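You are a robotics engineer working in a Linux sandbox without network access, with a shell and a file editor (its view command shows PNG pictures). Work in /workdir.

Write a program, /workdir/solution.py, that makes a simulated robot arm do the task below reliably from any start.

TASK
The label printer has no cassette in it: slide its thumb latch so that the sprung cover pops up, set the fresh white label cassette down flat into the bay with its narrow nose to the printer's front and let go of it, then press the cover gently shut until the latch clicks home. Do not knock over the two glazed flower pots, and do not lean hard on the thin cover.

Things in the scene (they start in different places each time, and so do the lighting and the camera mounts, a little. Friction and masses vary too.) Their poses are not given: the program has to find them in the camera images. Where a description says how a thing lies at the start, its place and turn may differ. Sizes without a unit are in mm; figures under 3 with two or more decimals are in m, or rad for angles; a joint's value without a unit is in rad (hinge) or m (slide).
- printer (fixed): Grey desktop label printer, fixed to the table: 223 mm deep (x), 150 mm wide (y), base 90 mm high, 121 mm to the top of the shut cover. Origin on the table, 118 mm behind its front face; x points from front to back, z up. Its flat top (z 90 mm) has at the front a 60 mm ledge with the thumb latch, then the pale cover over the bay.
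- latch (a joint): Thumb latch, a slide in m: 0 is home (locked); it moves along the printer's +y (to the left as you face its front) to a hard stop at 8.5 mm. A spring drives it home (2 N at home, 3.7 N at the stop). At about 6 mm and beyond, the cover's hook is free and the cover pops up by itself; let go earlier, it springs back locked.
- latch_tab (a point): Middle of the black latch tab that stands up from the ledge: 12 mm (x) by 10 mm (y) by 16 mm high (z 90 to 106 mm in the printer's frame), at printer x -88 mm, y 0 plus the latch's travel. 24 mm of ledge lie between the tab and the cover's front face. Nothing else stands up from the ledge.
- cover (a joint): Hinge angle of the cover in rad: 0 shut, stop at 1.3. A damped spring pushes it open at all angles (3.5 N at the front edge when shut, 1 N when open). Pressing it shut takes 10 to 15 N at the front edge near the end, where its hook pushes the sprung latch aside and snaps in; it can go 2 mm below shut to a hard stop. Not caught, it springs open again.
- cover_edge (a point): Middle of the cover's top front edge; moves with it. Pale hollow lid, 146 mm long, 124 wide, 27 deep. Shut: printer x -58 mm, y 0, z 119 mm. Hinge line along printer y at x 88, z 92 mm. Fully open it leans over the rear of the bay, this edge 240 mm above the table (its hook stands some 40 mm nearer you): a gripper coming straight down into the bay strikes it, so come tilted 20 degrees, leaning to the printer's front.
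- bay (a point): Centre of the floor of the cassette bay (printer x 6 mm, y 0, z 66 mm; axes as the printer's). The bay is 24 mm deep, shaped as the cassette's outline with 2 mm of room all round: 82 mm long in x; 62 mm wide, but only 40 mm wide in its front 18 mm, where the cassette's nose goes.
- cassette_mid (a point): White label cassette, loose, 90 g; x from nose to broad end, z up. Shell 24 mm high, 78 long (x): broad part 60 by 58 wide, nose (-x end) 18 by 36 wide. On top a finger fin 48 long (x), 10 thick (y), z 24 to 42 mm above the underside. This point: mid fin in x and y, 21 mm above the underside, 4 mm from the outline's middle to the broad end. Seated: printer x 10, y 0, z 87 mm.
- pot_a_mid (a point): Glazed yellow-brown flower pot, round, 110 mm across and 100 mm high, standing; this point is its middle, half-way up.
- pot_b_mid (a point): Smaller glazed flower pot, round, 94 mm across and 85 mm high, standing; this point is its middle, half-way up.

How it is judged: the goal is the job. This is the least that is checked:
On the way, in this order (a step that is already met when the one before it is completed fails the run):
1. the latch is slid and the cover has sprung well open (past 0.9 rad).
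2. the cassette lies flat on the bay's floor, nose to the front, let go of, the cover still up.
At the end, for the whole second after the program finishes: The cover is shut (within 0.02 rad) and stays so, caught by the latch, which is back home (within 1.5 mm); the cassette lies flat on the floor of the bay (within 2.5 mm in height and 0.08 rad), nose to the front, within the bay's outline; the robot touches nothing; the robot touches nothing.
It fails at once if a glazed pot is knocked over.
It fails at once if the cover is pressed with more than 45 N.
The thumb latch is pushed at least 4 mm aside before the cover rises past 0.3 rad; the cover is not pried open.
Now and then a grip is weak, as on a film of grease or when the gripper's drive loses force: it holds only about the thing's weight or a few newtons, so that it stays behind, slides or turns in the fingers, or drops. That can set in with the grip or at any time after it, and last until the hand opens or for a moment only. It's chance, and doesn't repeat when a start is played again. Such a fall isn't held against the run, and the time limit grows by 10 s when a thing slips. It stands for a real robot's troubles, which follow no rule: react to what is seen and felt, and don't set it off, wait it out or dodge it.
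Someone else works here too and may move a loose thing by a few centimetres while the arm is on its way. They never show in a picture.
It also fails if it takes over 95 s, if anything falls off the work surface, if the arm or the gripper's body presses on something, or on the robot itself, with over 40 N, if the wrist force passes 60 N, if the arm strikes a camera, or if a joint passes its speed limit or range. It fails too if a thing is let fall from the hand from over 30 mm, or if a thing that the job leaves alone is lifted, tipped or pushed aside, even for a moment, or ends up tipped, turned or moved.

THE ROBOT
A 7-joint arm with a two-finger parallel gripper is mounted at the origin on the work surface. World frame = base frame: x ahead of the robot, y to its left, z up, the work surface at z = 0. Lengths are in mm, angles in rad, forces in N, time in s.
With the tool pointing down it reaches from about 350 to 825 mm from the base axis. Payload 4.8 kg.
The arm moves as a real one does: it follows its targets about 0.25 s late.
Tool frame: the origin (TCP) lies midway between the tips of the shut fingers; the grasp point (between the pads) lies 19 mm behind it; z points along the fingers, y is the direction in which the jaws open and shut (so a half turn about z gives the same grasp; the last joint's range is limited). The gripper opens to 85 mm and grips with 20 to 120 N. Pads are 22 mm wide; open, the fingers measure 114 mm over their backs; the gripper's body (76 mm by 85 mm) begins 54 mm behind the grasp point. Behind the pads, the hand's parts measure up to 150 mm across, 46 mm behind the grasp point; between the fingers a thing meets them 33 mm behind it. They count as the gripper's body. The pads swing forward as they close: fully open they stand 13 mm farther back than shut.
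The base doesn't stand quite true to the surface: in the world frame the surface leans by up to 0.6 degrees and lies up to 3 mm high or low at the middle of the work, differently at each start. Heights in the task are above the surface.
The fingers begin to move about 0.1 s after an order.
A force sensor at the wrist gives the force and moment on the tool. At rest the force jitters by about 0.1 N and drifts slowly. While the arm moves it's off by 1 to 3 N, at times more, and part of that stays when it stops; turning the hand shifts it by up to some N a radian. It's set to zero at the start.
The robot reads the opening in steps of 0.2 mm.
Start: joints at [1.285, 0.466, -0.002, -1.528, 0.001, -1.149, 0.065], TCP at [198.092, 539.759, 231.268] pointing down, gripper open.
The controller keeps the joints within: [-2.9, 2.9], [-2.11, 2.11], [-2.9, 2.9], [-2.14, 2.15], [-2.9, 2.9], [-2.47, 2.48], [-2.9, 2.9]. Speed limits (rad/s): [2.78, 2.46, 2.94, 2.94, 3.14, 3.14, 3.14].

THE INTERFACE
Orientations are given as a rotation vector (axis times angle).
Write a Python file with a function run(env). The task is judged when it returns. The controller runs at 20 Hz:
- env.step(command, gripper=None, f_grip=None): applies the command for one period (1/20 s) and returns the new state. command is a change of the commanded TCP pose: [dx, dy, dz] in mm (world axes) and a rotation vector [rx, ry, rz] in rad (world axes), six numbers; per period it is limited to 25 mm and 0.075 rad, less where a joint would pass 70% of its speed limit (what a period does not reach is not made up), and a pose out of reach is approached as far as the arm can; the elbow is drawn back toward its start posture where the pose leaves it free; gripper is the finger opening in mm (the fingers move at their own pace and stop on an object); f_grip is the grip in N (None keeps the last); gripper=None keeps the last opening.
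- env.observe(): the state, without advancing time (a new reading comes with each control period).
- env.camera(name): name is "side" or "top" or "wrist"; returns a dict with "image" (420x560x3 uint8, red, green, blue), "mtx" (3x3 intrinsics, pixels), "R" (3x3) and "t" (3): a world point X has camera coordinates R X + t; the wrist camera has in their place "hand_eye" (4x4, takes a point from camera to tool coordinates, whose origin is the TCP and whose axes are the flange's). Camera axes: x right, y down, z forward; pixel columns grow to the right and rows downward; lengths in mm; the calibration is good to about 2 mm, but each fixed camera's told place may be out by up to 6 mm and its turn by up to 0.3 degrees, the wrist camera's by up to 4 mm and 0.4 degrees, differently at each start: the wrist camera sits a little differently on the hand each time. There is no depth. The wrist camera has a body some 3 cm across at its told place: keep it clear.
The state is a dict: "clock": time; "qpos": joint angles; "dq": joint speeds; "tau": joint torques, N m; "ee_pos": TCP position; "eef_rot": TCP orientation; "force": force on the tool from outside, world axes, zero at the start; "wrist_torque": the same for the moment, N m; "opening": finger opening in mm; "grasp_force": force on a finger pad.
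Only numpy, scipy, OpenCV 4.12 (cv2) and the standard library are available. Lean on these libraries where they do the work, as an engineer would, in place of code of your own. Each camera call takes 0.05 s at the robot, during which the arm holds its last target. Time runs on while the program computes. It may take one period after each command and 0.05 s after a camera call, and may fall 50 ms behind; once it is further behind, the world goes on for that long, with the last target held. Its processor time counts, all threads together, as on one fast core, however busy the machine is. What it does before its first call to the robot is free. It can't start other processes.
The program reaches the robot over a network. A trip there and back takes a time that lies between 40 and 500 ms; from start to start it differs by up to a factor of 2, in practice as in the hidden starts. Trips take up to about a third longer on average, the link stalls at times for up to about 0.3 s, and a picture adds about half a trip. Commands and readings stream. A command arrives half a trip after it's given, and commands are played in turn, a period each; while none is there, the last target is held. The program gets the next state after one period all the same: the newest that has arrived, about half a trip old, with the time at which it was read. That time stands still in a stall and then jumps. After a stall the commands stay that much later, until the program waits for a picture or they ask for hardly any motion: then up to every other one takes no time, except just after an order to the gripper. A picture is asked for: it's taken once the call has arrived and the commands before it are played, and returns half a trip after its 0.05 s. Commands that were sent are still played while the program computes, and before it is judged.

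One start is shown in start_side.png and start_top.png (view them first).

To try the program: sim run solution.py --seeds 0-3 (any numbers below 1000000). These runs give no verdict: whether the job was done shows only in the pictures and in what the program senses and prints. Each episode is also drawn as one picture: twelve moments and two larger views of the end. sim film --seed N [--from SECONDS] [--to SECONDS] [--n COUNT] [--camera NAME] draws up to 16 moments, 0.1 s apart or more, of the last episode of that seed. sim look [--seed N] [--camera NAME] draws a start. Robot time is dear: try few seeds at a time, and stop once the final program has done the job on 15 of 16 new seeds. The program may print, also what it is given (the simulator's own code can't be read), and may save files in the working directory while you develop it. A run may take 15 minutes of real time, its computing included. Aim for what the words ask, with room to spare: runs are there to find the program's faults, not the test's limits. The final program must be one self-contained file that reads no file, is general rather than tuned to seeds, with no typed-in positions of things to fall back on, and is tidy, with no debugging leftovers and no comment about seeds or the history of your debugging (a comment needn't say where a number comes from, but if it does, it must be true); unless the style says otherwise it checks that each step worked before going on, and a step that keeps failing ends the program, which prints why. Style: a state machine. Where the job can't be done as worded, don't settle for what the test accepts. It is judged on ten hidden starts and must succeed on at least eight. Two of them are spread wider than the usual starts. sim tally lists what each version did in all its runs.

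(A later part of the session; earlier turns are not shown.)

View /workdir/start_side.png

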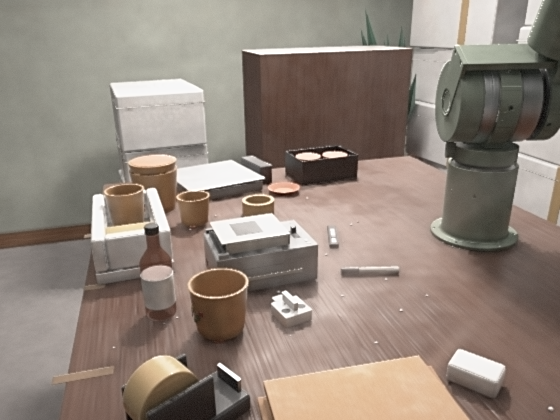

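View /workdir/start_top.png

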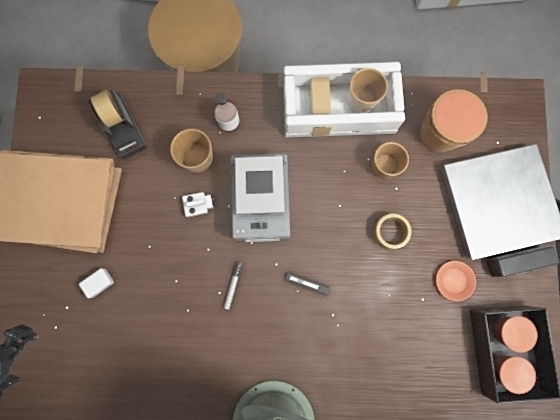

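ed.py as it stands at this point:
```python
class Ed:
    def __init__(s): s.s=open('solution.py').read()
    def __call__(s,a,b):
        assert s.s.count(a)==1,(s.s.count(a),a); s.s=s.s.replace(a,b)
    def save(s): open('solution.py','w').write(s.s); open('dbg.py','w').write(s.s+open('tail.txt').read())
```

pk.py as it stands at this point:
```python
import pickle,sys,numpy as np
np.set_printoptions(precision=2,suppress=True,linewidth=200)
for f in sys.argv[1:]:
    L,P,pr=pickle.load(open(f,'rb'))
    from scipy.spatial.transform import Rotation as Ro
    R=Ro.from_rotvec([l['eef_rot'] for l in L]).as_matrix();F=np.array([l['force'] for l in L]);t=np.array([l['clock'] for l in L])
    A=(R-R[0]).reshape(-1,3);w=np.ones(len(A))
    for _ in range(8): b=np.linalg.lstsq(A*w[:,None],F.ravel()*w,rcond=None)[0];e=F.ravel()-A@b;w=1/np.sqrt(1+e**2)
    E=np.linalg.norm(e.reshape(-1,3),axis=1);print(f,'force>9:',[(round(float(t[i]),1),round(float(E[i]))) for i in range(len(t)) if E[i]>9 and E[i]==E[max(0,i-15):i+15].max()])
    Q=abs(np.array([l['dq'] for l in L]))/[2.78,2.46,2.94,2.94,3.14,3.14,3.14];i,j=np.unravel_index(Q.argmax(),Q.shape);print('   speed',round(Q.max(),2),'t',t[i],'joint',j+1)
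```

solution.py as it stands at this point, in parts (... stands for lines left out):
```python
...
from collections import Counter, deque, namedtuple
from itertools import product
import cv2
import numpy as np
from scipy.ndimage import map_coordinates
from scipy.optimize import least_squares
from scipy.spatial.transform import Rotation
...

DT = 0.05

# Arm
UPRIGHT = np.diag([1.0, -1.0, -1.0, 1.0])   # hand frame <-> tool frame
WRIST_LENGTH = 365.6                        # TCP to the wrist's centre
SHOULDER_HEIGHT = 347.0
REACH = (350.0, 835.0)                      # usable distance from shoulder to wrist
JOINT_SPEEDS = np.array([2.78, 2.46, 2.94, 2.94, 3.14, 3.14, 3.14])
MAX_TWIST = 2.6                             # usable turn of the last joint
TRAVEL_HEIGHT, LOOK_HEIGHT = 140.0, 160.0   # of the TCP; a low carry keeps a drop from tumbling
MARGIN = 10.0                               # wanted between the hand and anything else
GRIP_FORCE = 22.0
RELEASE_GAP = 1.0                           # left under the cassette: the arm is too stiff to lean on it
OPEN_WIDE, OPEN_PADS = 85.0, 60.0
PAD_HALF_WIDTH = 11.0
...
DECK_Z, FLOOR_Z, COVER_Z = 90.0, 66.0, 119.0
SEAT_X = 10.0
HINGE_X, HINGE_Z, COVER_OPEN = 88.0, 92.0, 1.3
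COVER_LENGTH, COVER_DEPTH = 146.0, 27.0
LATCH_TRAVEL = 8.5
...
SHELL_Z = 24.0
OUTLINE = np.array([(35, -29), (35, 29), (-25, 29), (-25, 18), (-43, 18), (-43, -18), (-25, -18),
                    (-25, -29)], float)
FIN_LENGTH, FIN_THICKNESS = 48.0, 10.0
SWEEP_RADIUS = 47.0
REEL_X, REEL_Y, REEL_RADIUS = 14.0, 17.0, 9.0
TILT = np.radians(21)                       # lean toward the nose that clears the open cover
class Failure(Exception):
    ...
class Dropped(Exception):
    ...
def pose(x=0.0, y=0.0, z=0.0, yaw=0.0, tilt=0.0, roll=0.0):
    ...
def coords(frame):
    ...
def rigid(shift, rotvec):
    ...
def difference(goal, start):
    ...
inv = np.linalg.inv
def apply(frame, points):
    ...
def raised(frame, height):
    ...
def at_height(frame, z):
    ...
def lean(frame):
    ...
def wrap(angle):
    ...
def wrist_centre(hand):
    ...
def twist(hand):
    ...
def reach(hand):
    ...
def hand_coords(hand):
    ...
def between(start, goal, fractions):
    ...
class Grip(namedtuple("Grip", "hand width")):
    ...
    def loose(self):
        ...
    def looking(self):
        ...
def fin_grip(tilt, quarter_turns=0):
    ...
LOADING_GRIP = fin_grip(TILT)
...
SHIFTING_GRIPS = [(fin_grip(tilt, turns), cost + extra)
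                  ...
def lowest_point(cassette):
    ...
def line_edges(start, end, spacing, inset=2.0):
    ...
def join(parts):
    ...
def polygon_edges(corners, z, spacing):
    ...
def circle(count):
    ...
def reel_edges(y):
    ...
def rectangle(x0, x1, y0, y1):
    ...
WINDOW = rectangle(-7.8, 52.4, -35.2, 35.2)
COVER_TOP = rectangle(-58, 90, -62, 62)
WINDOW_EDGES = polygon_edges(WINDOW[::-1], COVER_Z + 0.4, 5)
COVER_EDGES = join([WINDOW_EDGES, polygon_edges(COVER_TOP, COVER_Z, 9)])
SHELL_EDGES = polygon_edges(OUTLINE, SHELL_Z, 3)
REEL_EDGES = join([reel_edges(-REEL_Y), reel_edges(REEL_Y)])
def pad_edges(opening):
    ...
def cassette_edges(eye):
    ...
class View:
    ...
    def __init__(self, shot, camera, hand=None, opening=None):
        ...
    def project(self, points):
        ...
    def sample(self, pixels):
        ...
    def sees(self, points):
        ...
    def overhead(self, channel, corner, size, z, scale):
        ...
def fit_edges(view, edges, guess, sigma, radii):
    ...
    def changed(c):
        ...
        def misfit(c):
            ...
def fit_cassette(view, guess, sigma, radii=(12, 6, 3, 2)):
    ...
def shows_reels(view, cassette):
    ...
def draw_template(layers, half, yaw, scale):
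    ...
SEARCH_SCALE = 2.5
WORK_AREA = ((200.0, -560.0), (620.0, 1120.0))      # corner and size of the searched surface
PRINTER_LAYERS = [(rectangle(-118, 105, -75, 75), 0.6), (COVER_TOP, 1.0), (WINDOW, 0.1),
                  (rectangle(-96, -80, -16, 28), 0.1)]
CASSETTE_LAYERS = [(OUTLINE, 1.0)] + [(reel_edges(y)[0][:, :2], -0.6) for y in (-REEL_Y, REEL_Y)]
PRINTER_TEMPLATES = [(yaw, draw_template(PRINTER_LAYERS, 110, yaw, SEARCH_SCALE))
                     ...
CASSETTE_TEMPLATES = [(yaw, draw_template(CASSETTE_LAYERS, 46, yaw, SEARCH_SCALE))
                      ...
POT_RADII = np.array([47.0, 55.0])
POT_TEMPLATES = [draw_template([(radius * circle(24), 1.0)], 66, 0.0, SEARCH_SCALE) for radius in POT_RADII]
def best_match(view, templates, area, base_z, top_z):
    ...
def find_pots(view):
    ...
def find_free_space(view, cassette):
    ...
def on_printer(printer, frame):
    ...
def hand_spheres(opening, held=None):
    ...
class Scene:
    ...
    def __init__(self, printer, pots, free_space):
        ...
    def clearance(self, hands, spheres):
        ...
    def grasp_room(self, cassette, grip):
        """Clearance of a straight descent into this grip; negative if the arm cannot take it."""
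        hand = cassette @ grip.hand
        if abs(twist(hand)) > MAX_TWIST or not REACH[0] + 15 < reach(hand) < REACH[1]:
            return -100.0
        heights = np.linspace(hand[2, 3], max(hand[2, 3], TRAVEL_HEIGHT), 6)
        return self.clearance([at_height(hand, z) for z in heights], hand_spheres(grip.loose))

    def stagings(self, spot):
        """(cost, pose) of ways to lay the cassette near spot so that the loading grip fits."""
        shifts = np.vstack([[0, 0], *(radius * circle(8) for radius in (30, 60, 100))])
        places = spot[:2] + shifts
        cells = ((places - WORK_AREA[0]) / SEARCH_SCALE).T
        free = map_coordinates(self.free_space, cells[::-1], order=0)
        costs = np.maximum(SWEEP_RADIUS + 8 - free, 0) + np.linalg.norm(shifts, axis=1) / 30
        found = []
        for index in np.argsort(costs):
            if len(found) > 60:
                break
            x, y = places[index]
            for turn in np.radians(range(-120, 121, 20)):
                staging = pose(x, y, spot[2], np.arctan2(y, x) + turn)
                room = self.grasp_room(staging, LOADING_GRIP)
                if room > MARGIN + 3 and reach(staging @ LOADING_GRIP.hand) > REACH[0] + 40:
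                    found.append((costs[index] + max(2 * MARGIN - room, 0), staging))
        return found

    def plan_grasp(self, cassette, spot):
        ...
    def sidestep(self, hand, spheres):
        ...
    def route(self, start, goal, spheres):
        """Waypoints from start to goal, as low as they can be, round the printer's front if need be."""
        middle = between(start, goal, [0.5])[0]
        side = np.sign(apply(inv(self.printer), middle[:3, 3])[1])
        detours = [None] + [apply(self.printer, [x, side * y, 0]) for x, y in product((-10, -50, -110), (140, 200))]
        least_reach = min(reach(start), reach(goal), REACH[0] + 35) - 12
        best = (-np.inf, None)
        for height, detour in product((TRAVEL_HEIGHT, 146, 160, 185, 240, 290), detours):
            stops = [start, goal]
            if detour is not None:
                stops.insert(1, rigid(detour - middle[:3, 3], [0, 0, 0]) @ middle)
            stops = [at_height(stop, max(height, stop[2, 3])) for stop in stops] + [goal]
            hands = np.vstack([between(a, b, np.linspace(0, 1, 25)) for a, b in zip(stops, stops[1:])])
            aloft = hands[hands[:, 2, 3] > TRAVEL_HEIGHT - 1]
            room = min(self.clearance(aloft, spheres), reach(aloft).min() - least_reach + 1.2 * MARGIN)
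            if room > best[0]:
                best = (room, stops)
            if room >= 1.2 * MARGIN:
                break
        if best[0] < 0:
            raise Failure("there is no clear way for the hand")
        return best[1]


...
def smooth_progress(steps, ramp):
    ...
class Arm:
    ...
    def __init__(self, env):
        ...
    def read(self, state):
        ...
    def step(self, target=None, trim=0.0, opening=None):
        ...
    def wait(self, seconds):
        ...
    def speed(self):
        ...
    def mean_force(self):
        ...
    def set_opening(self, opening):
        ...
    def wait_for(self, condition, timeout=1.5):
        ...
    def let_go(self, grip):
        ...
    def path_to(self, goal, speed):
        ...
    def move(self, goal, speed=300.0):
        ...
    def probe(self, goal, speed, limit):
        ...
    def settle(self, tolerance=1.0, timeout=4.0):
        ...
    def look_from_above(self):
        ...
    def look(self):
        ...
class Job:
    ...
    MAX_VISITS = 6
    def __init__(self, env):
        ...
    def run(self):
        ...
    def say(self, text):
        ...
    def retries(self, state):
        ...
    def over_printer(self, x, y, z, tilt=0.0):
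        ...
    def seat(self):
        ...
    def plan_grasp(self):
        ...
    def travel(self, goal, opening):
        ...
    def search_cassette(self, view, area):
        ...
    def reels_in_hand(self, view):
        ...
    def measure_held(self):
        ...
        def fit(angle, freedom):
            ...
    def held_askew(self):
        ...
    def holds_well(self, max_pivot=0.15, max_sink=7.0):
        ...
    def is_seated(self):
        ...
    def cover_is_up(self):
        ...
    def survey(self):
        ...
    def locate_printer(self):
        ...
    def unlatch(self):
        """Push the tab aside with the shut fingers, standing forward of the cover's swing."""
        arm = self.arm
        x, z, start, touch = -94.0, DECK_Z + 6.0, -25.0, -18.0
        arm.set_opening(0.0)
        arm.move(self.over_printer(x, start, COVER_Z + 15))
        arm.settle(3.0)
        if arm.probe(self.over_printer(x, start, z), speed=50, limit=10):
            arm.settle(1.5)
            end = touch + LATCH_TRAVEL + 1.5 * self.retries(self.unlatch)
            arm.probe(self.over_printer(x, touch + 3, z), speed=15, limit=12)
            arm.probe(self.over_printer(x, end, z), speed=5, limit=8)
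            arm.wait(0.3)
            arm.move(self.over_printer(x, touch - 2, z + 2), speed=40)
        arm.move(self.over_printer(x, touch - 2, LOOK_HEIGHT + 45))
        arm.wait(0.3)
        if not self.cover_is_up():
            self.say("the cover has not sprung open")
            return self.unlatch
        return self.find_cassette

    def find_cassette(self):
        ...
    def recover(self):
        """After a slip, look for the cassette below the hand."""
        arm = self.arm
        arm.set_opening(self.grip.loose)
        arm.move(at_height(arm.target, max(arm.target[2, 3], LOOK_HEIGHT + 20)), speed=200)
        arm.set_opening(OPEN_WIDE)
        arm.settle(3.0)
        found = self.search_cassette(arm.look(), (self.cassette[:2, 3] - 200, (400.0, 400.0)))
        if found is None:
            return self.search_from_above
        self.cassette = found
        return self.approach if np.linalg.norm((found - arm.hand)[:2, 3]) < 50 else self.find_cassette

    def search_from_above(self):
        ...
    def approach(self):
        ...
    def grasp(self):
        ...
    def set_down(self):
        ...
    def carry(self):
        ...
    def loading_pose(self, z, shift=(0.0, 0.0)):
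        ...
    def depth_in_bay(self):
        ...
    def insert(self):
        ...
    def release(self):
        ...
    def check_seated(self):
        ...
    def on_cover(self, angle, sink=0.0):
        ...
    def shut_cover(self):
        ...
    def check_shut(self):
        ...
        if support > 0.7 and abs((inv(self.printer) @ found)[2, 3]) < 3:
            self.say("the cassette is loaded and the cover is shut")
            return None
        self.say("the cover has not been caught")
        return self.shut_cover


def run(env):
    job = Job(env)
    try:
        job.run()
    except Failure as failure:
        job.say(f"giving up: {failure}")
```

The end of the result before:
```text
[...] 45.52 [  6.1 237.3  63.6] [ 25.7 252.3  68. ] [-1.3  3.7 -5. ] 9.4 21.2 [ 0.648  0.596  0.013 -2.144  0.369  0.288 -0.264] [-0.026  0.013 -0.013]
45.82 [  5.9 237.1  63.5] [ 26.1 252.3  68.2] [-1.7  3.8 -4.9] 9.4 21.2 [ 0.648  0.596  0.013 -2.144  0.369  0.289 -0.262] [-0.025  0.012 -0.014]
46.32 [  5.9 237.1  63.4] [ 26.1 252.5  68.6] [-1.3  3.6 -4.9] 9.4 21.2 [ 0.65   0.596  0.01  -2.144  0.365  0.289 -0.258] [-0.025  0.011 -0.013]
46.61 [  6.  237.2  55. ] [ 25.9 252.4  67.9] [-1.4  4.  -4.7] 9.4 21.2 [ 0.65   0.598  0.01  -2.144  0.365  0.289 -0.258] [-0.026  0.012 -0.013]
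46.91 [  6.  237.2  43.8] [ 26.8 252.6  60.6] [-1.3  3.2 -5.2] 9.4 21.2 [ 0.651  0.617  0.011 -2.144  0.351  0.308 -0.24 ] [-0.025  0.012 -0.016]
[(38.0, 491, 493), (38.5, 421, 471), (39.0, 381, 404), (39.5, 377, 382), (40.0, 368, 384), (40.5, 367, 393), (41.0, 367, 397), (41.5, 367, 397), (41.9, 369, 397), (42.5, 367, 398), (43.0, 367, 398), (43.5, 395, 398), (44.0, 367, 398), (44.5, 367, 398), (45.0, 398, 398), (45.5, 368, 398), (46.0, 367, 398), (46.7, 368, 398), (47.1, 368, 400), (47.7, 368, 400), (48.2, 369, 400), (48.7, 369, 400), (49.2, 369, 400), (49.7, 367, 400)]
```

```bash
cd /workdir; python3 - <<'E'
from ed import Ed
R=Ed()
R("REACH = (350.0, 835.0)                      # usable distance from shoulder to wrist\n","LOW_REACH, HIGH_REACH = 405.0, 370.0        # least shoulder-to-wrist distance: at the table, aloft\nMAX_REACH = 835.0\n")
R('''        if abs(twist(hand)) > MAX_TWIST or not REACH[0] + 15 < reach(hand) < REACH[1]:''','''        least_reach = HIGH_REACH if on_printer(self.printer, cassette) else LOW_REACH
        if abs(twist(hand)) > MAX_TWIST or not least_reach < reach(hand) < MAX_REACH:''')
R("> REACH[0] + 40:","> LOW_REACH + 20:")
R("least_reach = min(reach(start), reach(goal), REACH[0] + 35) - 12","least_reach = min(reach(start) - 12, reach(goal) - 12, HIGH_REACH)")
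R('''        arm.settle(3.0)
        if self.measure_held():''','''        if not arm.settle(3.0):     # out of reach: set it down right here
            arm.target = arm.hand
            goal = at_height(arm.hand, goal[2, 3])
        if self.measure_held():''')
R.save()
t=open('tail.txt').read()
t=t.replace("def run(env):","""_cu=Job.cover_is_up
def cu(self):
    view=self.arm.look();xs=np.linspace(-22,34,8)
    print('        bay',view.sample(view.project(apply(self.printer,[(x,0,FLOOR_Z) for x in xs]))).max()/np.median(view.sample(view.project(apply(self.printer,[(x,y,DECK_Z) for x in xs for y in(-48,48)])))))
    return _cu(self)
Job.cover_is_up=cu
def run(env):""");open('tail.txt','w').write(t);R.save()
E
OMP_NUM_THREADS=1 python3 t4.py | tail -14; sed -n 395,1100p solution.py
```

```bash
cd /workdir; rm d/r_*; sim run dbg.py --seeds 10,14,16,25,31 > o.txt; grep -v "fit \(1.0\|0.9\|0.8\)\|guard.*True" o.txt; python3 pk.py d/r_*
```

```text
0 [0. 0.] [ 425.   -187.5     2.09] [ 425.   -187.5     1.68]
5 [3.1 0. ] [500.   285.    -2.09] [500.   285.    -1.58]
10 [0. 0.] [ 435.   -227.5    -0.52] [ 435.   -227.5     0.57]
14 [0. 0.] [512.5  395.     1.75] [512.5  395.     0.66]
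15 [0. 0.] [505.  140.    1.4] [483.79 161.21   1.37]
16 [0. 0.] [ 455.   -402.5    -2.97] [ 455.   -402.5    -1.42]
18 [0. 0.] [627.5  202.5   -1.75] [627.5  202.5   -0.04]
24 [3.1 0. ] [ 522.5  -375.      2.09] [ 522.5  -375.      0.77]
28 [0. 0.] [ 500.   -317.5     1.92] [ 500.   -317.5     1.53]
Counter({(3, np.float64(140.0)): 710, 'direct': 639, '[0. 0.]': 155, (4, np.float64(140.0)): 129, '[3.1 0. ]': 56, '[3.1 0.4]': 38, (3, np.float64(160.0)): 32, (4, np.float64(185.0)): 29, (4, np.float64(146.0)): 14, '[-1.6  0.4]': 13, (3, np.float64(146.0)): 11, '[0.  0.6]': 7, '[0.  0.7]': 4, '[0.  0.4]': 3, '[1.6 0.4]': 3, '[1.6 0. ]': 2, '[3.1 0.6]': 2, (4, np.float64(160.0)): 1, '[-1.6  0. ]': 1, '[-1.6  0.6]': 1, '[-1.6  0.7]': 1, '[1.6 0.6]': 1}) 0.05018741100000046
# ---------------------------------------------------------------------------------- planning

def on_printer(printer, frame):
    x, y, _ = apply(inv(printer), frame[:3, 3])
    return -125 < x < 110 and abs(y) < 80


def hand_spheres(opening, held=None):
    """Rows (x, y, z, radius) that cover the hand and, given its pose in the hand, the cassette."""
    half = opening / 2
    side = [(0, half + 4, 18, 13), (0, half + 10, 38, 15), (0, half + 27, 54, 14),
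            (0, 42 + half / 2, 72, 15), (0, 52 + half / 5, 90, 16), (20, 22, 92, 23), (-20, 22, 92, 23)]
    rows = side + [(x, -y, z, r) for x, y, z, r in side]
    rows += [(0, 0, z, 43) for z in (130, 170, 210, 250)] + [(72, 0, 142, 18)]
    if held is not None:
        centres = [(-30, 0, 14), (-12, 16, 14), (-12, -16, 14), (22, 16, 14), (22, -16, 14)]
        rows += [(*centre, 19) for centre in apply(held, centres)]
    return np.array(rows, float)


class Scene:
    """The things that the hand must keep clear of once the cover is up."""

    def __init__(self, printer, pots, free_space):
        self.printer, self.pots, self.free_space = printer, pots, free_space
        cover = printer @ pose(HINGE_X, 0, HINGE_Z, tilt=-COVER_OPEN)
        boxes = [(printer, (-118, -75, 0), (105, 75, DECK_Z)),
                 (printer, (-94, -5, DECK_Z), (-82, 5, DECK_Z + 16)),
                 (cover, (-COVER_LENGTH, -62, 0), (0, 62, COVER_DEPTH)),
                 (cover, (-143, -12, -21), (-130, 12, 0))]
        self.boxes = [(inv(frame), np.array(low), np.array(high)) for frame, low, high in boxes]

    def clearance(self, hands, spheres):
        hands = np.asarray(hands)
        centres = np.einsum("hij,sj->hsi", hands[:, :3, :3], spheres[:, :3]) + hands[:, None, :3, 3]
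        gaps = []
        for to_box, low, high in self.boxes:
            local = apply(to_box, centres)
            gaps.append(np.linalg.norm(local - np.clip(local, low, high), axis=2))
        for x, y, radius in self.pots:
            beside = np.hypot(centres[..., 0] - x, centres[..., 1] - y) - radius
            gaps.append(np.hypot(np.maximum(beside, 0), np.maximum(centres[..., 2] - 103, 0)))
        return (np.min(gaps, axis=0) - spheres[:, 3]).min()

    def grasp_room(self, cassette, grip):
        """Clearance of a straight descent into this grip; negative if the arm cannot take it."""
        hand = cassette @ grip.hand
        least_reach = HIGH_REACH if on_printer(self.printer, cassette) else LOW_REACH
        if abs(twist(hand)) > MAX_TWIST or not least_reach < reach(hand) < MAX_REACH:
            return -100.0
        heights = np.linspace(hand[2, 3], max(hand[2, 3], TRAVEL_HEIGHT), 6)
        return self.clearance([at_height(hand, z) for z in heights], hand_spheres(grip.loose))

    def stagings(self, spot):
        """(cost, pose) of ways to lay the cassette near spot so that the loading grip fits."""
        shifts = np.vstack([[0, 0], *(radius * circle(8) for radius in (30, 60, 100))])
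        places = spot[:2] + shifts
        cells = ((places - WORK_AREA[0]) / SEARCH_SCALE).T
        free = map_coordinates(self.free_space, cells[::-1], order=0)
        costs = np.maximum(SWEEP_RADIUS + 8 - free, 0) + np.linalg.norm(shifts, axis=1) / 30
        found = []
        for index in np.argsort(costs):
            if len(found) > 60:
                break
            x, y = places[index]
            for turn in np.radians(range(-120, 121, 20)):
                staging = pose(x, y, spot[2], np.arctan2(y, x) + turn)
                room = self.grasp_room(staging, LOADING_GRIP)
                if room > MARGIN + 3 and reach(staging @ LOADING_GRIP.hand) > LOW_REACH + 20:
                    found.append((costs[index] + max(2 * MARGIN - room, 0), staging))
        return found

    def plan_grasp(self, cassette, spot):
        """Return (grip, staging). staging is None if the loading grip fits the cassette as it lies;
        otherwise it is the pose near spot in which to set the cassette down first."""
        direct = self.grasp_room(cassette, LOADING_GRIP)
        if direct >= (5.0 if on_printer(self.printer, cassette) else MARGIN):
            return LOADING_GRIP, None
        stagings = self.stagings(spot)
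        options = []
        for grip, grip_cost in SHIFTING_GRIPS:
            room = self.grasp_room(cassette, grip)
            if room <= 0:
                continue
            first = twist(cassette @ grip.hand)
            for cost, staging in stagings:
                second, third = twist(staging @ grip.hand), twist(staging @ LOADING_GRIP.hand)
                swing = abs(second - first) + abs(third - second) + 0.5 * abs(third)
                options.append((cost + grip_cost + swing + 2 * max(MARGIN - room, 0), grip, staging))
        for _, grip, staging in sorted(options, key=lambda option: option[0]):
            if self.grasp_room(staging, grip) > MARGIN:
                return grip, staging
        if direct > 0:
            return LOADING_GRIP, None
        raise Failure("there is no room to grip the cassette where it lies")

    def sidestep(self, hand, spheres):
        """The hand shifted, if need be, to where it can rise without brushing a pot's wide rim."""
        options = [rigid([x, y, 0], [0, 0, 0]) @ hand for x, y in np.vstack([[0, 0], 12 * circle(8), 25 * circle(8)])]
        return max(options, key=lambda option: min(self.clearance([option], spheres), 4.0))

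    def route(self, start, goal, spheres):
        """Waypoints from start to goal, as low as they can be, round the printer's front if need be."""
        middle = between(start, goal, [0.5])[0]
        side = np.sign(apply(inv(self.printer), middle[:3, 3])[1])
        detours = [None] + [apply(self.printer, [x, side * y, 0]) for x, y in product((-10, -50, -110), (140, 200))]
        least_reach = min(reach(start) - 12, reach(goal) - 12, HIGH_REACH)
        best = (-np.inf, None)
        for height, detour in product((TRAVEL_HEIGHT, 146, 160, 185, 240, 290), detours):
            stops = [start, goal]
            if detour is not None:
                stops.insert(1, rigid(detour - middle[:3, 3], [0, 0, 0]) @ middle)
            stops = [at_height(stop, max(height, stop[2, 3])) for stop in stops] + [goal]
            hands = np.vstack([between(a, b, np.linspace(0, 1, 25)) for a, b in zip(stops, stops[1:])])
            aloft = hands[hands[:, 2, 3] > TRAVEL_HEIGHT - 1]
            room = min(self.clearance(aloft, spheres), reach(aloft).min() - least_reach + 1.2 * MARGIN)
            if room > best[0]:
                best = (room, stops)
            if room >= 1.2 * MARGIN:
                break
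        if best[0] < 0:
            raise Failure("there is no clear way for the hand")
        return best[1]


# --------------------------------------------------------------------------------------- arm

def smooth_progress(steps, ramp):
    """Fractions from 0 to 1: steps at full speed, eased in and out over ramp further steps."""
    rates = np.convolve(np.ones(steps), np.hanning(ramp + 2)[1:-1])
    return np.cumsum(rates) / rates.sum()


class Arm:
    """Motion, gripper and cameras, all in terms of the hand frame."""

    def __init__(self, env):
        self.env = env
        self.history = deque(maxlen=6)      # recent (clock, hand pose, force)
        self.read(env.observe())
        self.target = self.hand
        self.eye_correction = np.eye(4)
        self.carrying = False

    def read(self, state):
        self.state = state
        self.hand = rigid(state["ee_pos"], state["eef_rot"]) @ UPRIGHT
        self.fresh = not self.history or state["clock"] > self.history[-1][0]
        if self.fresh:
            self.history.append((state["clock"], self.hand, np.array(state["force"])))

    def step(self, target=None, trim=0.0, opening=None):
        """One period toward target; trim is added to the command without changing the target."""
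        target = self.target if target is None else target
        command = difference(target, self.target) + trim
        self.target = target
        self.read(self.env.step(command, opening, GRIP_FORCE))
        if self.carrying and self.state["opening"] < 5:
            self.carrying = False
            raise Dropped

    def wait(self, seconds):
        for _ in range(round(seconds / DT)):
            self.step()

    def speed(self):
        (t0, first, _), (t1, last, _) = self.history[0], self.history[-1]
        return np.linalg.norm(difference(last, first) * [1, 1, 1, 150, 150, 150]) / max(t1 - t0, DT)

    def mean_force(self):
        return np.mean([force for _, _, force in self.history], axis=0)

    def set_opening(self, opening):
        self.carrying = self.carrying and opening == 0
        self.step(opening=opening)

    def wait_for(self, condition, timeout=1.5):
        for _ in range(round(timeout / DT)):
            if condition(self.state):
                return True
            self.step()
        return False

    def let_go(self, grip):
        self.set_opening(grip.loose)
        if not self.wait_for(lambda state: state["opening"] > grip.loose - 4):
            raise Failure("the fingers do not open")

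    def path_to(self, goal, speed):
        """One target per period, starting and ending smoothly, and slower where the elbow nears
        its limit, for there the joints must race to keep up."""
        change = hand_coords(goal) - hand_coords(self.target)
        distance = np.linalg.norm(change[:3])
        angle = max(np.linalg.norm(change[3:]), 0.9 * abs(twist(goal) - twist(self.target)))
        fractions = np.linspace(0, 1, 21)
        cramped = np.interp(reach(between(self.target, goal, fractions[1:])), (370, 430), (0.4, 1.0))
        pace = np.maximum(distance / np.minimum(speed, 380 * cramped), angle / (1.1 * cramped))
        times = np.r_[0, np.cumsum(pace + 1e-6)] / len(pace)
        progress = smooth_progress(int(times[-1] / DT) + 1, 12 if distance > 60 or angle > 0.2 else 6)
        return between(self.target, goal, np.interp(progress * times[-1], times, fractions))

    def move(self, goal, speed=300.0):
        """Move through free space."""
        if np.linalg.norm(difference(goal, self.target)) < 1e-3:
            return
        strained = False
        for target in self.path_to(goal, speed):
            self.step(target)
            strained |= np.max(np.abs(self.state["dq"]) / JOINT_SPEEDS) > 0.6
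        if strained:        # the controller may have dropped part of the commands
            self.settle(3.0)

    def probe(self, goal, speed, limit):
        """Move toward goal, but give way and return False if resisted with more than limit."""
        direction = difference(goal, self.target)[:3]
        direction /= np.linalg.norm(direction) + 1e-9
        baseline = self.mean_force()
        for target in [*self.path_to(goal, speed), *[goal] * 8]:
            self.step(target)
            while not self.fresh:
                self.step()
            force = self.state["force"] - baseline
            if -force @ direction > limit or np.linalg.norm(force) > limit + 10:
                self.step(rigid(-direction, [0, 0, 0]) @ self.hand)
                return False
        return True

    def settle(self, tolerance=1.0, timeout=4.0):
        """Wait in free space until the hand rests on its target, making up any lasting offset."""
        resting = 0
        for count in range(round(timeout / DT)):
            error = difference(self.target, self.hand)
            size = np.linalg.norm(error * [1, 1, 1, 100, 100, 100])
            slow = count > 3 and self.speed() < 2 + 2 * tolerance
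            if slow and self.fresh and size < tolerance:
                return True
            resting = resting + self.fresh if slow else 0
            if resting > 10 and size > 2:
                goal, self.target, resting = self.target, self.hand, -8
                for target in self.path_to(goal, 80):
                    self.step(target)
            else:
                self.step(trim=0.08 * error if resting > 6 and size <= 2 else 0.0)
        return False

    def look_from_above(self):
        shot = self.env.camera("top")
        self.read(self.env.observe())
        to_camera = np.eye(4)
        to_camera[:3, :3], to_camera[:3, 3] = shot["R"], shot["t"]
        return View(shot, inv(to_camera))

    def look(self):
        """A wrist picture; the hand's pose is taken between the readings before and after it."""
        before = self.hand
        shot = self.env.camera("wrist")
        self.read(self.env.observe())
        hand = between(before, self.hand, [0.7])[0]
        return View(shot, hand @ self.eye_correction @ UPRIGHT @ shot["hand_eye"], hand, self.state["opening"])


# --------------------------------------------------------------------------------------- job

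class Job:
    """The state machine: each state does one step, checks it and returns the next state."""

    MAX_VISITS = 6

    def __init__(self, env):
        self.arm = Arm(env)
        self.park = self.arm.hand   # out of the top camera's way
        self.printer = None
        self.scene = None
        self.cassette = None        # its last known pose in the world
        self.held = None            # its pose in the hand
        self.reels = None           # where its reels were last seen in the hand
        self.resting = None         # where on the table to put it if it must be set down
        self.grip, self.staging = LOADING_GRIP, None
        self.visits = Counter()

    def run(self):
        state = self.survey
        while state is not None:
            name = state.__name__
            self.visits[name] += 1
            if self.visits[name] > self.MAX_VISITS:
                raise Failure(f"the step '{name}' keeps failing")
            self.say(name)
            try:
                state = state()
            except Dropped:
                self.say("the cassette slipped out of the fingers")
                self.cassette = at_height(self.arm.hand @ self.held, self.resting[2, 3])
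< truncated lines 304-377 >
....05:     # too little to tell from the edges' bias
            found, support = fit(0.0, 0.001)
        if support < 0.6:
            return False
        self.held = inv(view.hand) @ found
        self.reels = self.reels_in_hand(view)
        return True

    def held_askew(self):
        """How far the cassette has pivoted between the pads."""
        return coords(self.held @ self.grip.hand)[4]

    def holds_well(self, max_pivot=0.15, max_sink=7.0):
        seen = self.measure_held()
        sunk = inv(self.held)[2, 3] - self.grip.hand[2, 3]
        if seen and abs(self.held_askew()) < max_pivot and sunk < max_sink:
            return True
        self.say("the cassette has shifted in the fingers")
        return False

    def is_seated(self):
        """Anywhere but flat on the bay's floor, an end of the cassette stands 24 mm higher."""
        error = inv(self.seat()) @ self.cassette
        return np.all(np.abs(error[:3, 3]) < (4, 4, 6)) and lean(error) < 0.12 and abs(coords(error)[3]) < 0.1

    def cover_is_up(self):
        """The whole length of the bay's dark floor shows between the paler deck."""
        view = self.arm.look()
        xs = np.linspace(-22, 34, 8)
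        floor = view.sample(view.project(apply(self.printer, [(x, 0, FLOOR_Z) for x in xs])))
        deck = view.sample(view.project(apply(self.printer, [(x, y, DECK_Z) for x in xs for y in (-48, 48)])))
        return floor.max() < 0.75 * np.median(deck)

    # ---- states

    def survey(self):
        """Find the printer, the cassette and the pots in the top picture."""
        self.arm.set_opening(OPEN_PADS)
        view = self.arm.look_from_above()
        self.printer, score = best_match(view, PRINTER_TEMPLATES, WORK_AREA, 0.0, COVER_Z)
        if score < 0.55:
            self.say("the printer is not to be seen")
            return self.survey
        self.cassette = self.search_cassette(view, WORK_AREA)
        if self.cassette is None:
            self.say("the cassette is not to be seen")
            return self.survey
        self.resting = self.cassette
        self.scene = Scene(self.printer, find_pots(view), find_free_space(view, self.cassette))
        return self.locate_printer

    def locate_printer(self):
        """Calibrate the wrist camera on the fingertips, seen against the pale cover, and measure
        the printer with the hand leaning as it will for loading, so that mounting errors cancel."""
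        arm = self.arm
        above = self.over_printer(-12, 0, LOOK_HEIGHT, TILT)
        if not self.retries(self.locate_printer):
            arm.move(raised(above, 50), speed=380)
        arm.move(above)
        arm.settle(0.6)
        view = arm.look()
        bare = View({"image": view.image, "mtx": view.matrix}, view.camera)
        hand, pads_seen = fit_edges(bare, pad_edges(view.opening), view.hand, (3, 3, 3, 0.002, 0.002, 0.004),
                                    (14, 6, 3, 2))
        rough, _ = fit_edges(view, WINDOW_EDGES, self.printer, (10, 10, 5, 0.001, 0.001, 0.1), (26, 10, 4))
        top = pose(z=COVER_Z)
        edges = (apply(inv(top), COVER_EDGES[0]), COVER_EDGES[1])
        found, support = fit_edges(view, edges, rough @ top, (5, 5, 5, 0.005, 0.005, 0.05), (5, 3, 2))
        if support > 0.7:
            self.printer = found @ inv(top)
        if support <= 0.7 or pads_seen <= 0.7:
            self.say("the cover or the fingertips do not show clearly")
            return self.locate_printer
        arm.eye_correction = inv(hand) @ view.hand @ arm.eye_correction
        self.printer = view.hand @ inv(hand) @ self.printer
        dx, dy = (self.printer - self.scene.printer)[:2, 3]     # the top camera's error, shared by the pots
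        pots = [(x + dx, y + dy, radius) for x, y, radius in self.scene.pots]
        self.scene = Scene(self.printer, pots, self.scene.free_space)
        return self.unlatch

    def unlatch(self):
        """Push the tab aside with the shut fingers, standing forward of the cover's swing."""
        arm = self.arm
        x, z, start, touch = -94.0, DECK_Z + 6.0, -25.0, -18.0
        arm.set_opening(0.0)
        arm.move(self.over_printer(x, start, COVER_Z + 15))
        arm.settle(3.0)
        if arm.probe(self.over_printer(x, start, z), speed=50, limit=10):
            arm.settle(1.5)
            end = touch + LATCH_TRAVEL + 1.5 * self.retries(self.unlatch)
            arm.probe(self.over_printer(x, touch + 3, z), speed=15, limit=12)
            arm.probe(self.over_printer(x, end, z), speed=5, limit=8)
            arm.wait(0.3)
            arm.move(self.over_printer(x, touch - 2, z + 2), speed=40)
        arm.move(self.over_printer(x, touch - 2, LOOK_HEIGHT + 45))
        arm.wait(0.3)
        if not self.cover_is_up():
            self.say("the cover has not sprung open")
            return self.unlatch
        return self.find_cassette

    def find_cassette(self):
        """Look again from above the cassette, which may have been moved."""
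        arm = self.arm
        grip, _ = self.plan_grasp()
        arm.set_opening(OPEN_WIDE)
        above = self.cassette @ grip.hand
        self.travel(at_height(above, max(LOOK_HEIGHT, above[2, 3] + 60)), OPEN_WIDE)
        arm.settle(4.0)
        found = self.search_cassette(arm.look(), (self.cassette[:2, 3] - 150, (300.0, 300.0)))
        if found is None:
            return self.search_from_above
        self.cassette = found
        return self.approach

    def recover(self):
        """After a slip, look for the cassette below the hand."""
        arm = self.arm
        arm.set_opening(self.grip.loose)
        arm.move(at_height(arm.target, max(arm.target[2, 3], LOOK_HEIGHT + 20)), speed=200)
        arm.set_opening(OPEN_WIDE)
        arm.settle(3.0)
        found = self.search_cassette(arm.look(), (self.cassette[:2, 3] - 200, (400.0, 400.0)))
        if found is None:
            return self.search_from_above
        self.cassette = found
        return self.approach if np.linalg.norm((found - arm.hand)[:2, 3]) < 50 else self.find_cassette

    def search_from_above(self):
        """Clear the top camera's view and search the whole table."""
        if self.retries(self.search_from_above) > 2:
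            raise Failure("the cassette is not to be seen lying fin up")
        self.travel(self.park, OPEN_WIDE)
        self.arm.wait(0.4)
        found = self.search_cassette(self.arm.look_from_above(), WORK_AREA)
        if found is None:
            return self.search_from_above
        self.cassette = found
        return self.find_cassette

    def approach(self):
        """Hover just above the fin and measure the cassette closely."""
        arm = self.arm
        if self.is_seated():
            self.travel(raised(self.seat() @ LOADING_GRIP.hand, 60), OPEN_WIDE)
            return self.check_seated
        on_table = not on_printer(self.printer, self.cassette)
        self.grip, self.staging = self.plan_grasp()
        arm.set_opening(self.grip.looking)
        self.travel(raised(self.cassette @ self.grip.hand, 40), self.grip.looking)
        arm.settle(1.5)
        loose = 0.005 if on_table else 0.05
        found, support = fit_cassette(arm.look(), self.cassette, (4, 4, 4, loose, loose, 0.05))
        if support < 0.6:
            self.say("the cassette is no longer where it was seen")
            return self.recover
        moved = difference(found, self.cassette)
        self.cassette = found
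        if on_table:
            self.resting = found
        return self.approach if np.linalg.norm(moved[:2]) > 6 or abs(moved[5]) > 0.1 else self.grasp

    def grasp(self):
        """Grip the fin, lift a little and check that the cassette has come along."""
        arm, grip = self.arm, self.grip
        goal = self.cassette @ grip.hand
        arm.set_opening(grip.loose)
        arm.move(raised(goal, 24), speed=80)
        if not (arm.probe(raised(goal, 4), speed=30, limit=10) and arm.probe(goal, speed=10, limit=8)):
            if arm.hand[2, 3] > goal[2, 3] + 3:
                self.say("the fingers met something on the way down")
                return self.recover
        arm.step(raised(arm.target, 3))     # or the closing pads would press the cassette onto the table
        arm.set_opening(0.0)
        firm = arm.wait_for(lambda state: state["grasp_force"] > GRIP_FORCE / 2)
        arm.wait(0.1)
        if not firm or abs(arm.state["opening"] - grip.width) > 3.5:
            self.say("the fingers have no firm hold of the fin")
            arm.let_go(grip)
            arm.move(raised(goal, 40), speed=100)
            return self.approach
        self.held, self.reels = inv(raised(grip.hand, 0.5)), None
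        arm.carrying = True
        lifted = raised(goal, 30)
        if not on_printer(self.printer, self.cassette):
            lifted = self.scene.sidestep(lifted, hand_spheres(grip.width, self.held))
        arm.move(lifted, speed=100)
        arm.wait(0.3)
        limits = (0.06, 3.2) if grip is LOADING_GRIP and self.retries(self.grasp) < 3 else ()
        if arm.state["grasp_force"] < GRIP_FORCE / 2 or not self.holds_well(*limits):
            return self.set_down
        if self.staging is None:
            return self.carry
        self.resting = at_height(self.staging, self.resting[2, 3])
        return self.set_down

    def set_down(self):
        """Set the cassette down on the table, to be gripped afresh."""
        arm = self.arm
        goal = self.resting @ self.grip.hand
        self.travel(raised(goal, 30), self.grip.width)
        if not arm.settle(3.0):     # out of reach: set it down right here
            arm.target = arm.hand
            goal = at_height(arm.hand, goal[2, 3])
        if self.measure_held():
            goal = raised(goal, self.resting[2, 3] - lowest_point(goal @ self.held))
            arm.probe(raised(goal, 5), speed=40, limit=6)
        arm.probe(raised(goal, RELEASE_GAP), speed=7, limit=3)
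        arm.let_go(self.grip)
        x, y, _, yaw, _, _ = coords(arm.hand @ self.held)
        self.cassette = pose(x, y, self.resting[2, 3], yaw)
        arm.move(raised(goal, 40), speed=150)
        return self.approach

    def carry(self):
        """Bring the cassette in front of the open cover."""
        self.travel(self.over_printer(-20, 0, TRAVEL_HEIGHT, TILT), self.grip.width)
        return self.insert if self.arm.settle(8.0) else self.carry

    def loading_pose(self, z, shift=(0.0, 0.0)):
        """The hand pose that has the cassette's underside at z in line with the bay."""
        askew = self.held_askew()
        left = askew - np.clip(askew, -0.06, 0.03)      # the hand's lean must stay near TILT
        return self.printer @ pose(SEAT_X + shift[0], shift[1], z + 43 * abs(left), tilt=left) @ inv(self.held)

    def depth_in_bay(self):
        return DECK_Z - lowest_point(inv(self.printer) @ self.arm.hand @ self.held)

    def insert(self):
        """Line the cassette up above the bay and lower it to the floor."""
        arm = self.arm
        shifts = [(0, 0), (0, 0), (1.5, 0), (-1.5, 0), (0, 1.5), (0, -1.5)]
        shift = shifts[self.retries(self.insert)]
        if not self.holds_well():
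            return self.set_down
        arm.move(self.loading_pose(DECK_Z + 16, shift), speed=100)
        if not arm.settle(0.6):
            self.say("the hand does not come to rest over the bay")
            return self.insert
        before = self.held
        if not self.holds_well() or not np.allclose(self.held, before, atol=0.5):
            return self.insert
        # One stroke through the rim, because the hand strays sideways as its joints start up.
        if arm.probe(self.loading_pose(DECK_Z - 3, shift), speed=13, limit=2.5):
            if self.holds_well() and self.depth_in_bay() > 1:
                arm.probe(self.loading_pose(FLOOR_Z + RELEASE_GAP, shift), speed=9, limit=6)
                self.measure_held()
        if self.depth_in_bay() > DECK_Z - FLOOR_Z - 5:
            return self.release
        self.say("the cassette has not gone into the bay")
        arm.move(raised(arm.target, self.depth_in_bay() + 15), speed=60)
        return self.insert

    def release(self):
        """Let go and draw back along the fingers."""
        arm = self.arm
        arm.let_go(self.grip)
        arm.move(arm.target @ pose(z=45), speed=150)
        return self.check_seated

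    def check_seated(self):
        arm = self.arm
        arm.set_opening(LOADING_GRIP.looking)
        arm.settle(3.0)
        self.cassette, support = fit_cassette(arm.look(), self.seat(), (3, 3, 5, 0.02, 0.02, 0.05))
        if support > 0.6 and self.is_seated():
            return self.shut_cover
        self.say("the cassette does not lie flat in the bay")
        return self.recover

    def on_cover(self, angle, sink=0.0):
        """The upright hand with its fingertips' front corner on the cover, near its front edge."""
        cover = pose(HINGE_X, 0, HINGE_Z, tilt=-angle)
        x, _, z = apply(cover, [16 - COVER_LENGTH, 0, COVER_DEPTH])
        return self.over_printer(x + PAD_HALF_WIDTH, 0, z - sink)

    def shut_cover(self):
        """Reach over the open cover, draw it down along its arc and press until it is caught."""
        arm = self.arm
        arm.set_opening(0.0)
        behind = self.on_cover(COVER_OPEN) @ pose(x=12)
        over = at_height(behind, self.printer[2, 3] + 268)
        arm.move(self.over_printer(-20, 0, 268))
        arm.move(over)
        arm.settle(4.0)
        if arm.probe(behind, speed=80, limit=12):
            free = arm.mean_force()
            arm.move(self.on_cover(COVER_OPEN), speed=60)
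            for fraction in smooth_progress(46, 12):
                arm.step(self.on_cover(COVER_OPEN + fraction * (0.1 - COVER_OPEN)))
                if np.linalg.norm(arm.state["force"] - free) > 25:
                    arm.step(arm.hand)
                    break
            else:
                arm.wait(0.3)
                if arm.probe(self.on_cover(0.0, -1.0), speed=10, limit=22):
                    arm.probe(self.on_cover(0.0, 2.0 + self.retries(self.shut_cover)), speed=4, limit=12)
        arm.move(raised(arm.target, 60), speed=150)
        arm.move(self.over_printer(-50, 0, max(190, arm.target[2, 3] - self.printer[2, 3])))
        return self.check_shut

    def check_shut(self):
        """With the hand clear, the cover must still lie where it lay at the start."""
        self.arm.settle(2.0)
        found, support = fit_edges(self.arm.look(), COVER_EDGES, self.printer, (3, 3, 3, 0.003, 0.003, 0.01),
                                   (8, 4, 2))
        if support > 0.7 and abs((inv(self.printer) @ found)[2, 3]) < 3:
            self.say("the cassette is loaded and the cover is shut")
            return None
        self.say("the cover has not been caught")
        return self.shut_cover


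def run(env):
    job = Job(env)
    try:
        job.run()
    except Failure as failure:
        job.say(f"giving up: {failure}")
```

```text
seed 10: ran (66.18 s, 0.2 s of it while the program computed)
  peaks (forces smoothed over 0.04 s; joint_speed as a share of its limit): {'wrist_N': 12.37, 'joint_speed': 0.48}
  printed:
      0.0 s  survey
      0.2 s  locate_printer
            settle (0.6,) True 3.3 2.7
      6.4 s  unlatch
            bay 0.62534523
     15.3 s  find_cassette
     17.3 s  approach
     19.1 s  grasp
     23.6 s  set_down
     30.1 s  approach
     32.4 s  grasp
     37.1 s  carry
     41.0 s  insert
            settle (0.6,) True 41.8 1.6
     49.0 s  release
     50.0 s  check_seated
     51.0 s  shut_cover
     63.5 s  check_shut
     64.8 s  the cassette is loaded and the cover is shut
    corr [ 3.203 -2.311  3.441 -0.004 -0.    -0.001] qmax [1.285 0.75  0.485 2.062 0.621 1.448 1.799]
seed 14: ran (73.62 s, 0.27 s of it while the program computed)
  peaks (forces smoothed over 0.04 s; joint_speed as a share of its limit): {'wrist_N': 20.71, 'joint_speed': 0.46}
  printed:
      0.0 s  survey
      0.2 s  locate_printer
            settle (0.6,) True 2.9 2.0
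      5.1 s  unlatch
            bay 0.62272006
     13.9 s  find_cassette
     16.9 s  approach
     19.4 s  grasp
     24.0 s  the cassette slipped out of the fingers
     24.0 s  recover
     26.1 s  approach
     28.5 s  grasp
     33.0 s  set_down
     38.9 s  approach
     41.1 s  grasp
     45.6 s  carry
     48.6 s  insert
            settle (0.6,) True 49.4 1.9
     57.0 s  release
     57.9 s  check_seated
     58.8 s  shut_cover
     70.9 s  check_shut
     72.2 s  the cassette is loaded and the cover is shut
    corr [ 2.584  1.164  1.049 -0.001 -0.001 -0.001] qmax [1.285 0.813 0.329 1.953 0.346 1.405 0.964]
seed 16: ran (68.56 s, 0.2 s of it while the program computed)
  peaks (forces smoothed over 0.04 s; joint_speed as a share of its limit): {'wrist_N': 15.98, 'joint_speed': 0.45}; upsets: ['cassette was moved 20 mm at 15.4 s']
  printed:
      0.0 s  survey
      0.2 s  locate_printer
      4.4 s  unlatch
            bay 0.58516866
     13.9 s  find_cassette
     18.3 s  approach
     20.4 s  grasp
     24.8 s  set_down
     32.0 s  approach
     34.0 s  grasp
     38.7 s  carry
     41.8 s  insert
            settle (0.6,) True 42.6 3.1
     51.6 s  release
     52.5 s  check_seated
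     53.5 s  shut_cover
     65.9 s  check_shut
     67.2 s  the cassette is loaded and the cover is shut
    corr [ 2.951 -0.381 -0.319  0.002 -0.001  0.   ] qmax [1.285 0.8   0.554 2.127 0.401 1.312 2.421]
seed 25: ran (53.11 s, 0.09 s of it while the program computed)
  peaks (forces smoothed over 0.04 s; joint_speed as a share of its limit): {'wrist_N': 13.14, 'joint_speed': 0.47}
  printed:
      0.0 s  survey
      0.2 s  locate_printer
            settle (0.6,) True 3.4 2.1
      5.7 s  unlatch
            bay 0.5103405
     14.8 s  find_cassette
     18.1 s  approach
     20.0 s  grasp
     24.5 s  carry
     27.9 s  insert
     35.8 s  release
     36.9 s  check_seated
     38.2 s  shut_cover
     50.3 s  check_shut
     51.8 s  the cassette is loaded and the cover is shut
    corr [ 2.585 -2.254  1.279 -0.004 -0.001 -0.001] qmax [1.285 0.931 0.468 2.012 0.381 1.462 1.591]
seed 31: ran (52.56 s, 0.26 s of it while the program computed)
  peaks (forces smoothed over 0.04 s; joint_speed as a share of its limit): {'wrist_N': 12.11, 'joint_speed': 0.44}; upsets: ['cassette was moved 18 mm at 6.0 s']
  printed:
      0.0 s  survey
      0.1 s  locate_printer
            settle (0.6,) True 3.5 2.0
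      5.6 s  unlatch
            bay 0.5639199
     14.6 s  find_cassette
            fit 0.18 [ 594.176 -219.227   83.602   -0.226   -0.147    0.235] d [-4.49   5.594  3.602  0.123 -0.147  0.235]
            fit 0.2 [ 601.845 -218.226   73.302   -0.037   -0.027    0.353] d [-6.804  9.158 -6.028  0.328 -0.312  0.449]
            fit 0.21 [ 593.443 -217.547   82.438   -0.117   -0.355    0.315] d [ 0.876  6.922  1.701  0.218 -0.062  0.247]
            fit 0.2 [ 596.81  -217.726   79.351   -0.196   -0.237    0.253] d [-2.528 -1.025 -1.865  0.061 -0.275 -0.106]
            fit 0.14 [ 594.555 -230.593   81.766   -0.411   -0.084   -0.453] d [-0.246  2.968  1.414 -0.03  -0.1   -0.102]
     17.6 s  approach
     19.4 s  grasp
     23.9 s  carry
     27.6 s  insert
            settle (0.6,) True 28.3 1.7
     35.7 s  release
     36.6 s  check_seated
     37.6 s  shut_cover
     49.9 s  check_shut
     51.2 s  the cassette is loaded and the cover is shut
    corr [-1.227  3.169  1.355  0.006 -0.001  0.001] qmax [1.285 0.809 0.538 2.043 0.525 1.337 2.318]
seed 10 drawn, picture: /workdir/pics/film_31_10.png
seed 14 drawn, picture: /workdir/pics/film_31_14.png
seed 16 drawn, picture: /workdir/pics/film_31_16.png
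seed 25 drawn, picture: /workdir/pics/film_31_25.png
seed 31 drawn, picture: /workdir/pics/film_31_31.png
5 run
d/r_529_-87.pkl force>9: [(11.9, 16), (62.2, 15), (64.7, 11)]
   speed 0.45 t 54.3167 joint 6
d/r_539_-154.pkl force>9: [(46.5, 12), (48.9, 10)]
   speed 0.44 t 15.7417 joint 7
d/r_599_-125.pkl force>9: [(13.6, 10), (22.6, 12), (59.7, 12), (62.3, 12)]
   speed 0.48 t 51.9917 joint 6
d/r_601_56.pkl force>9: [(12.1, 9), (23.1, 17), (38.2, 24), (67.5, 13), (69.9, 11)]
   speed 0.46 t 59.6667 joint 6
d/r_612_-170.pkl force>9: [(12.8, 12), (46.8, 13), (49.5, 13)]
   speed 0.47 t 39.0333 joint 6
```

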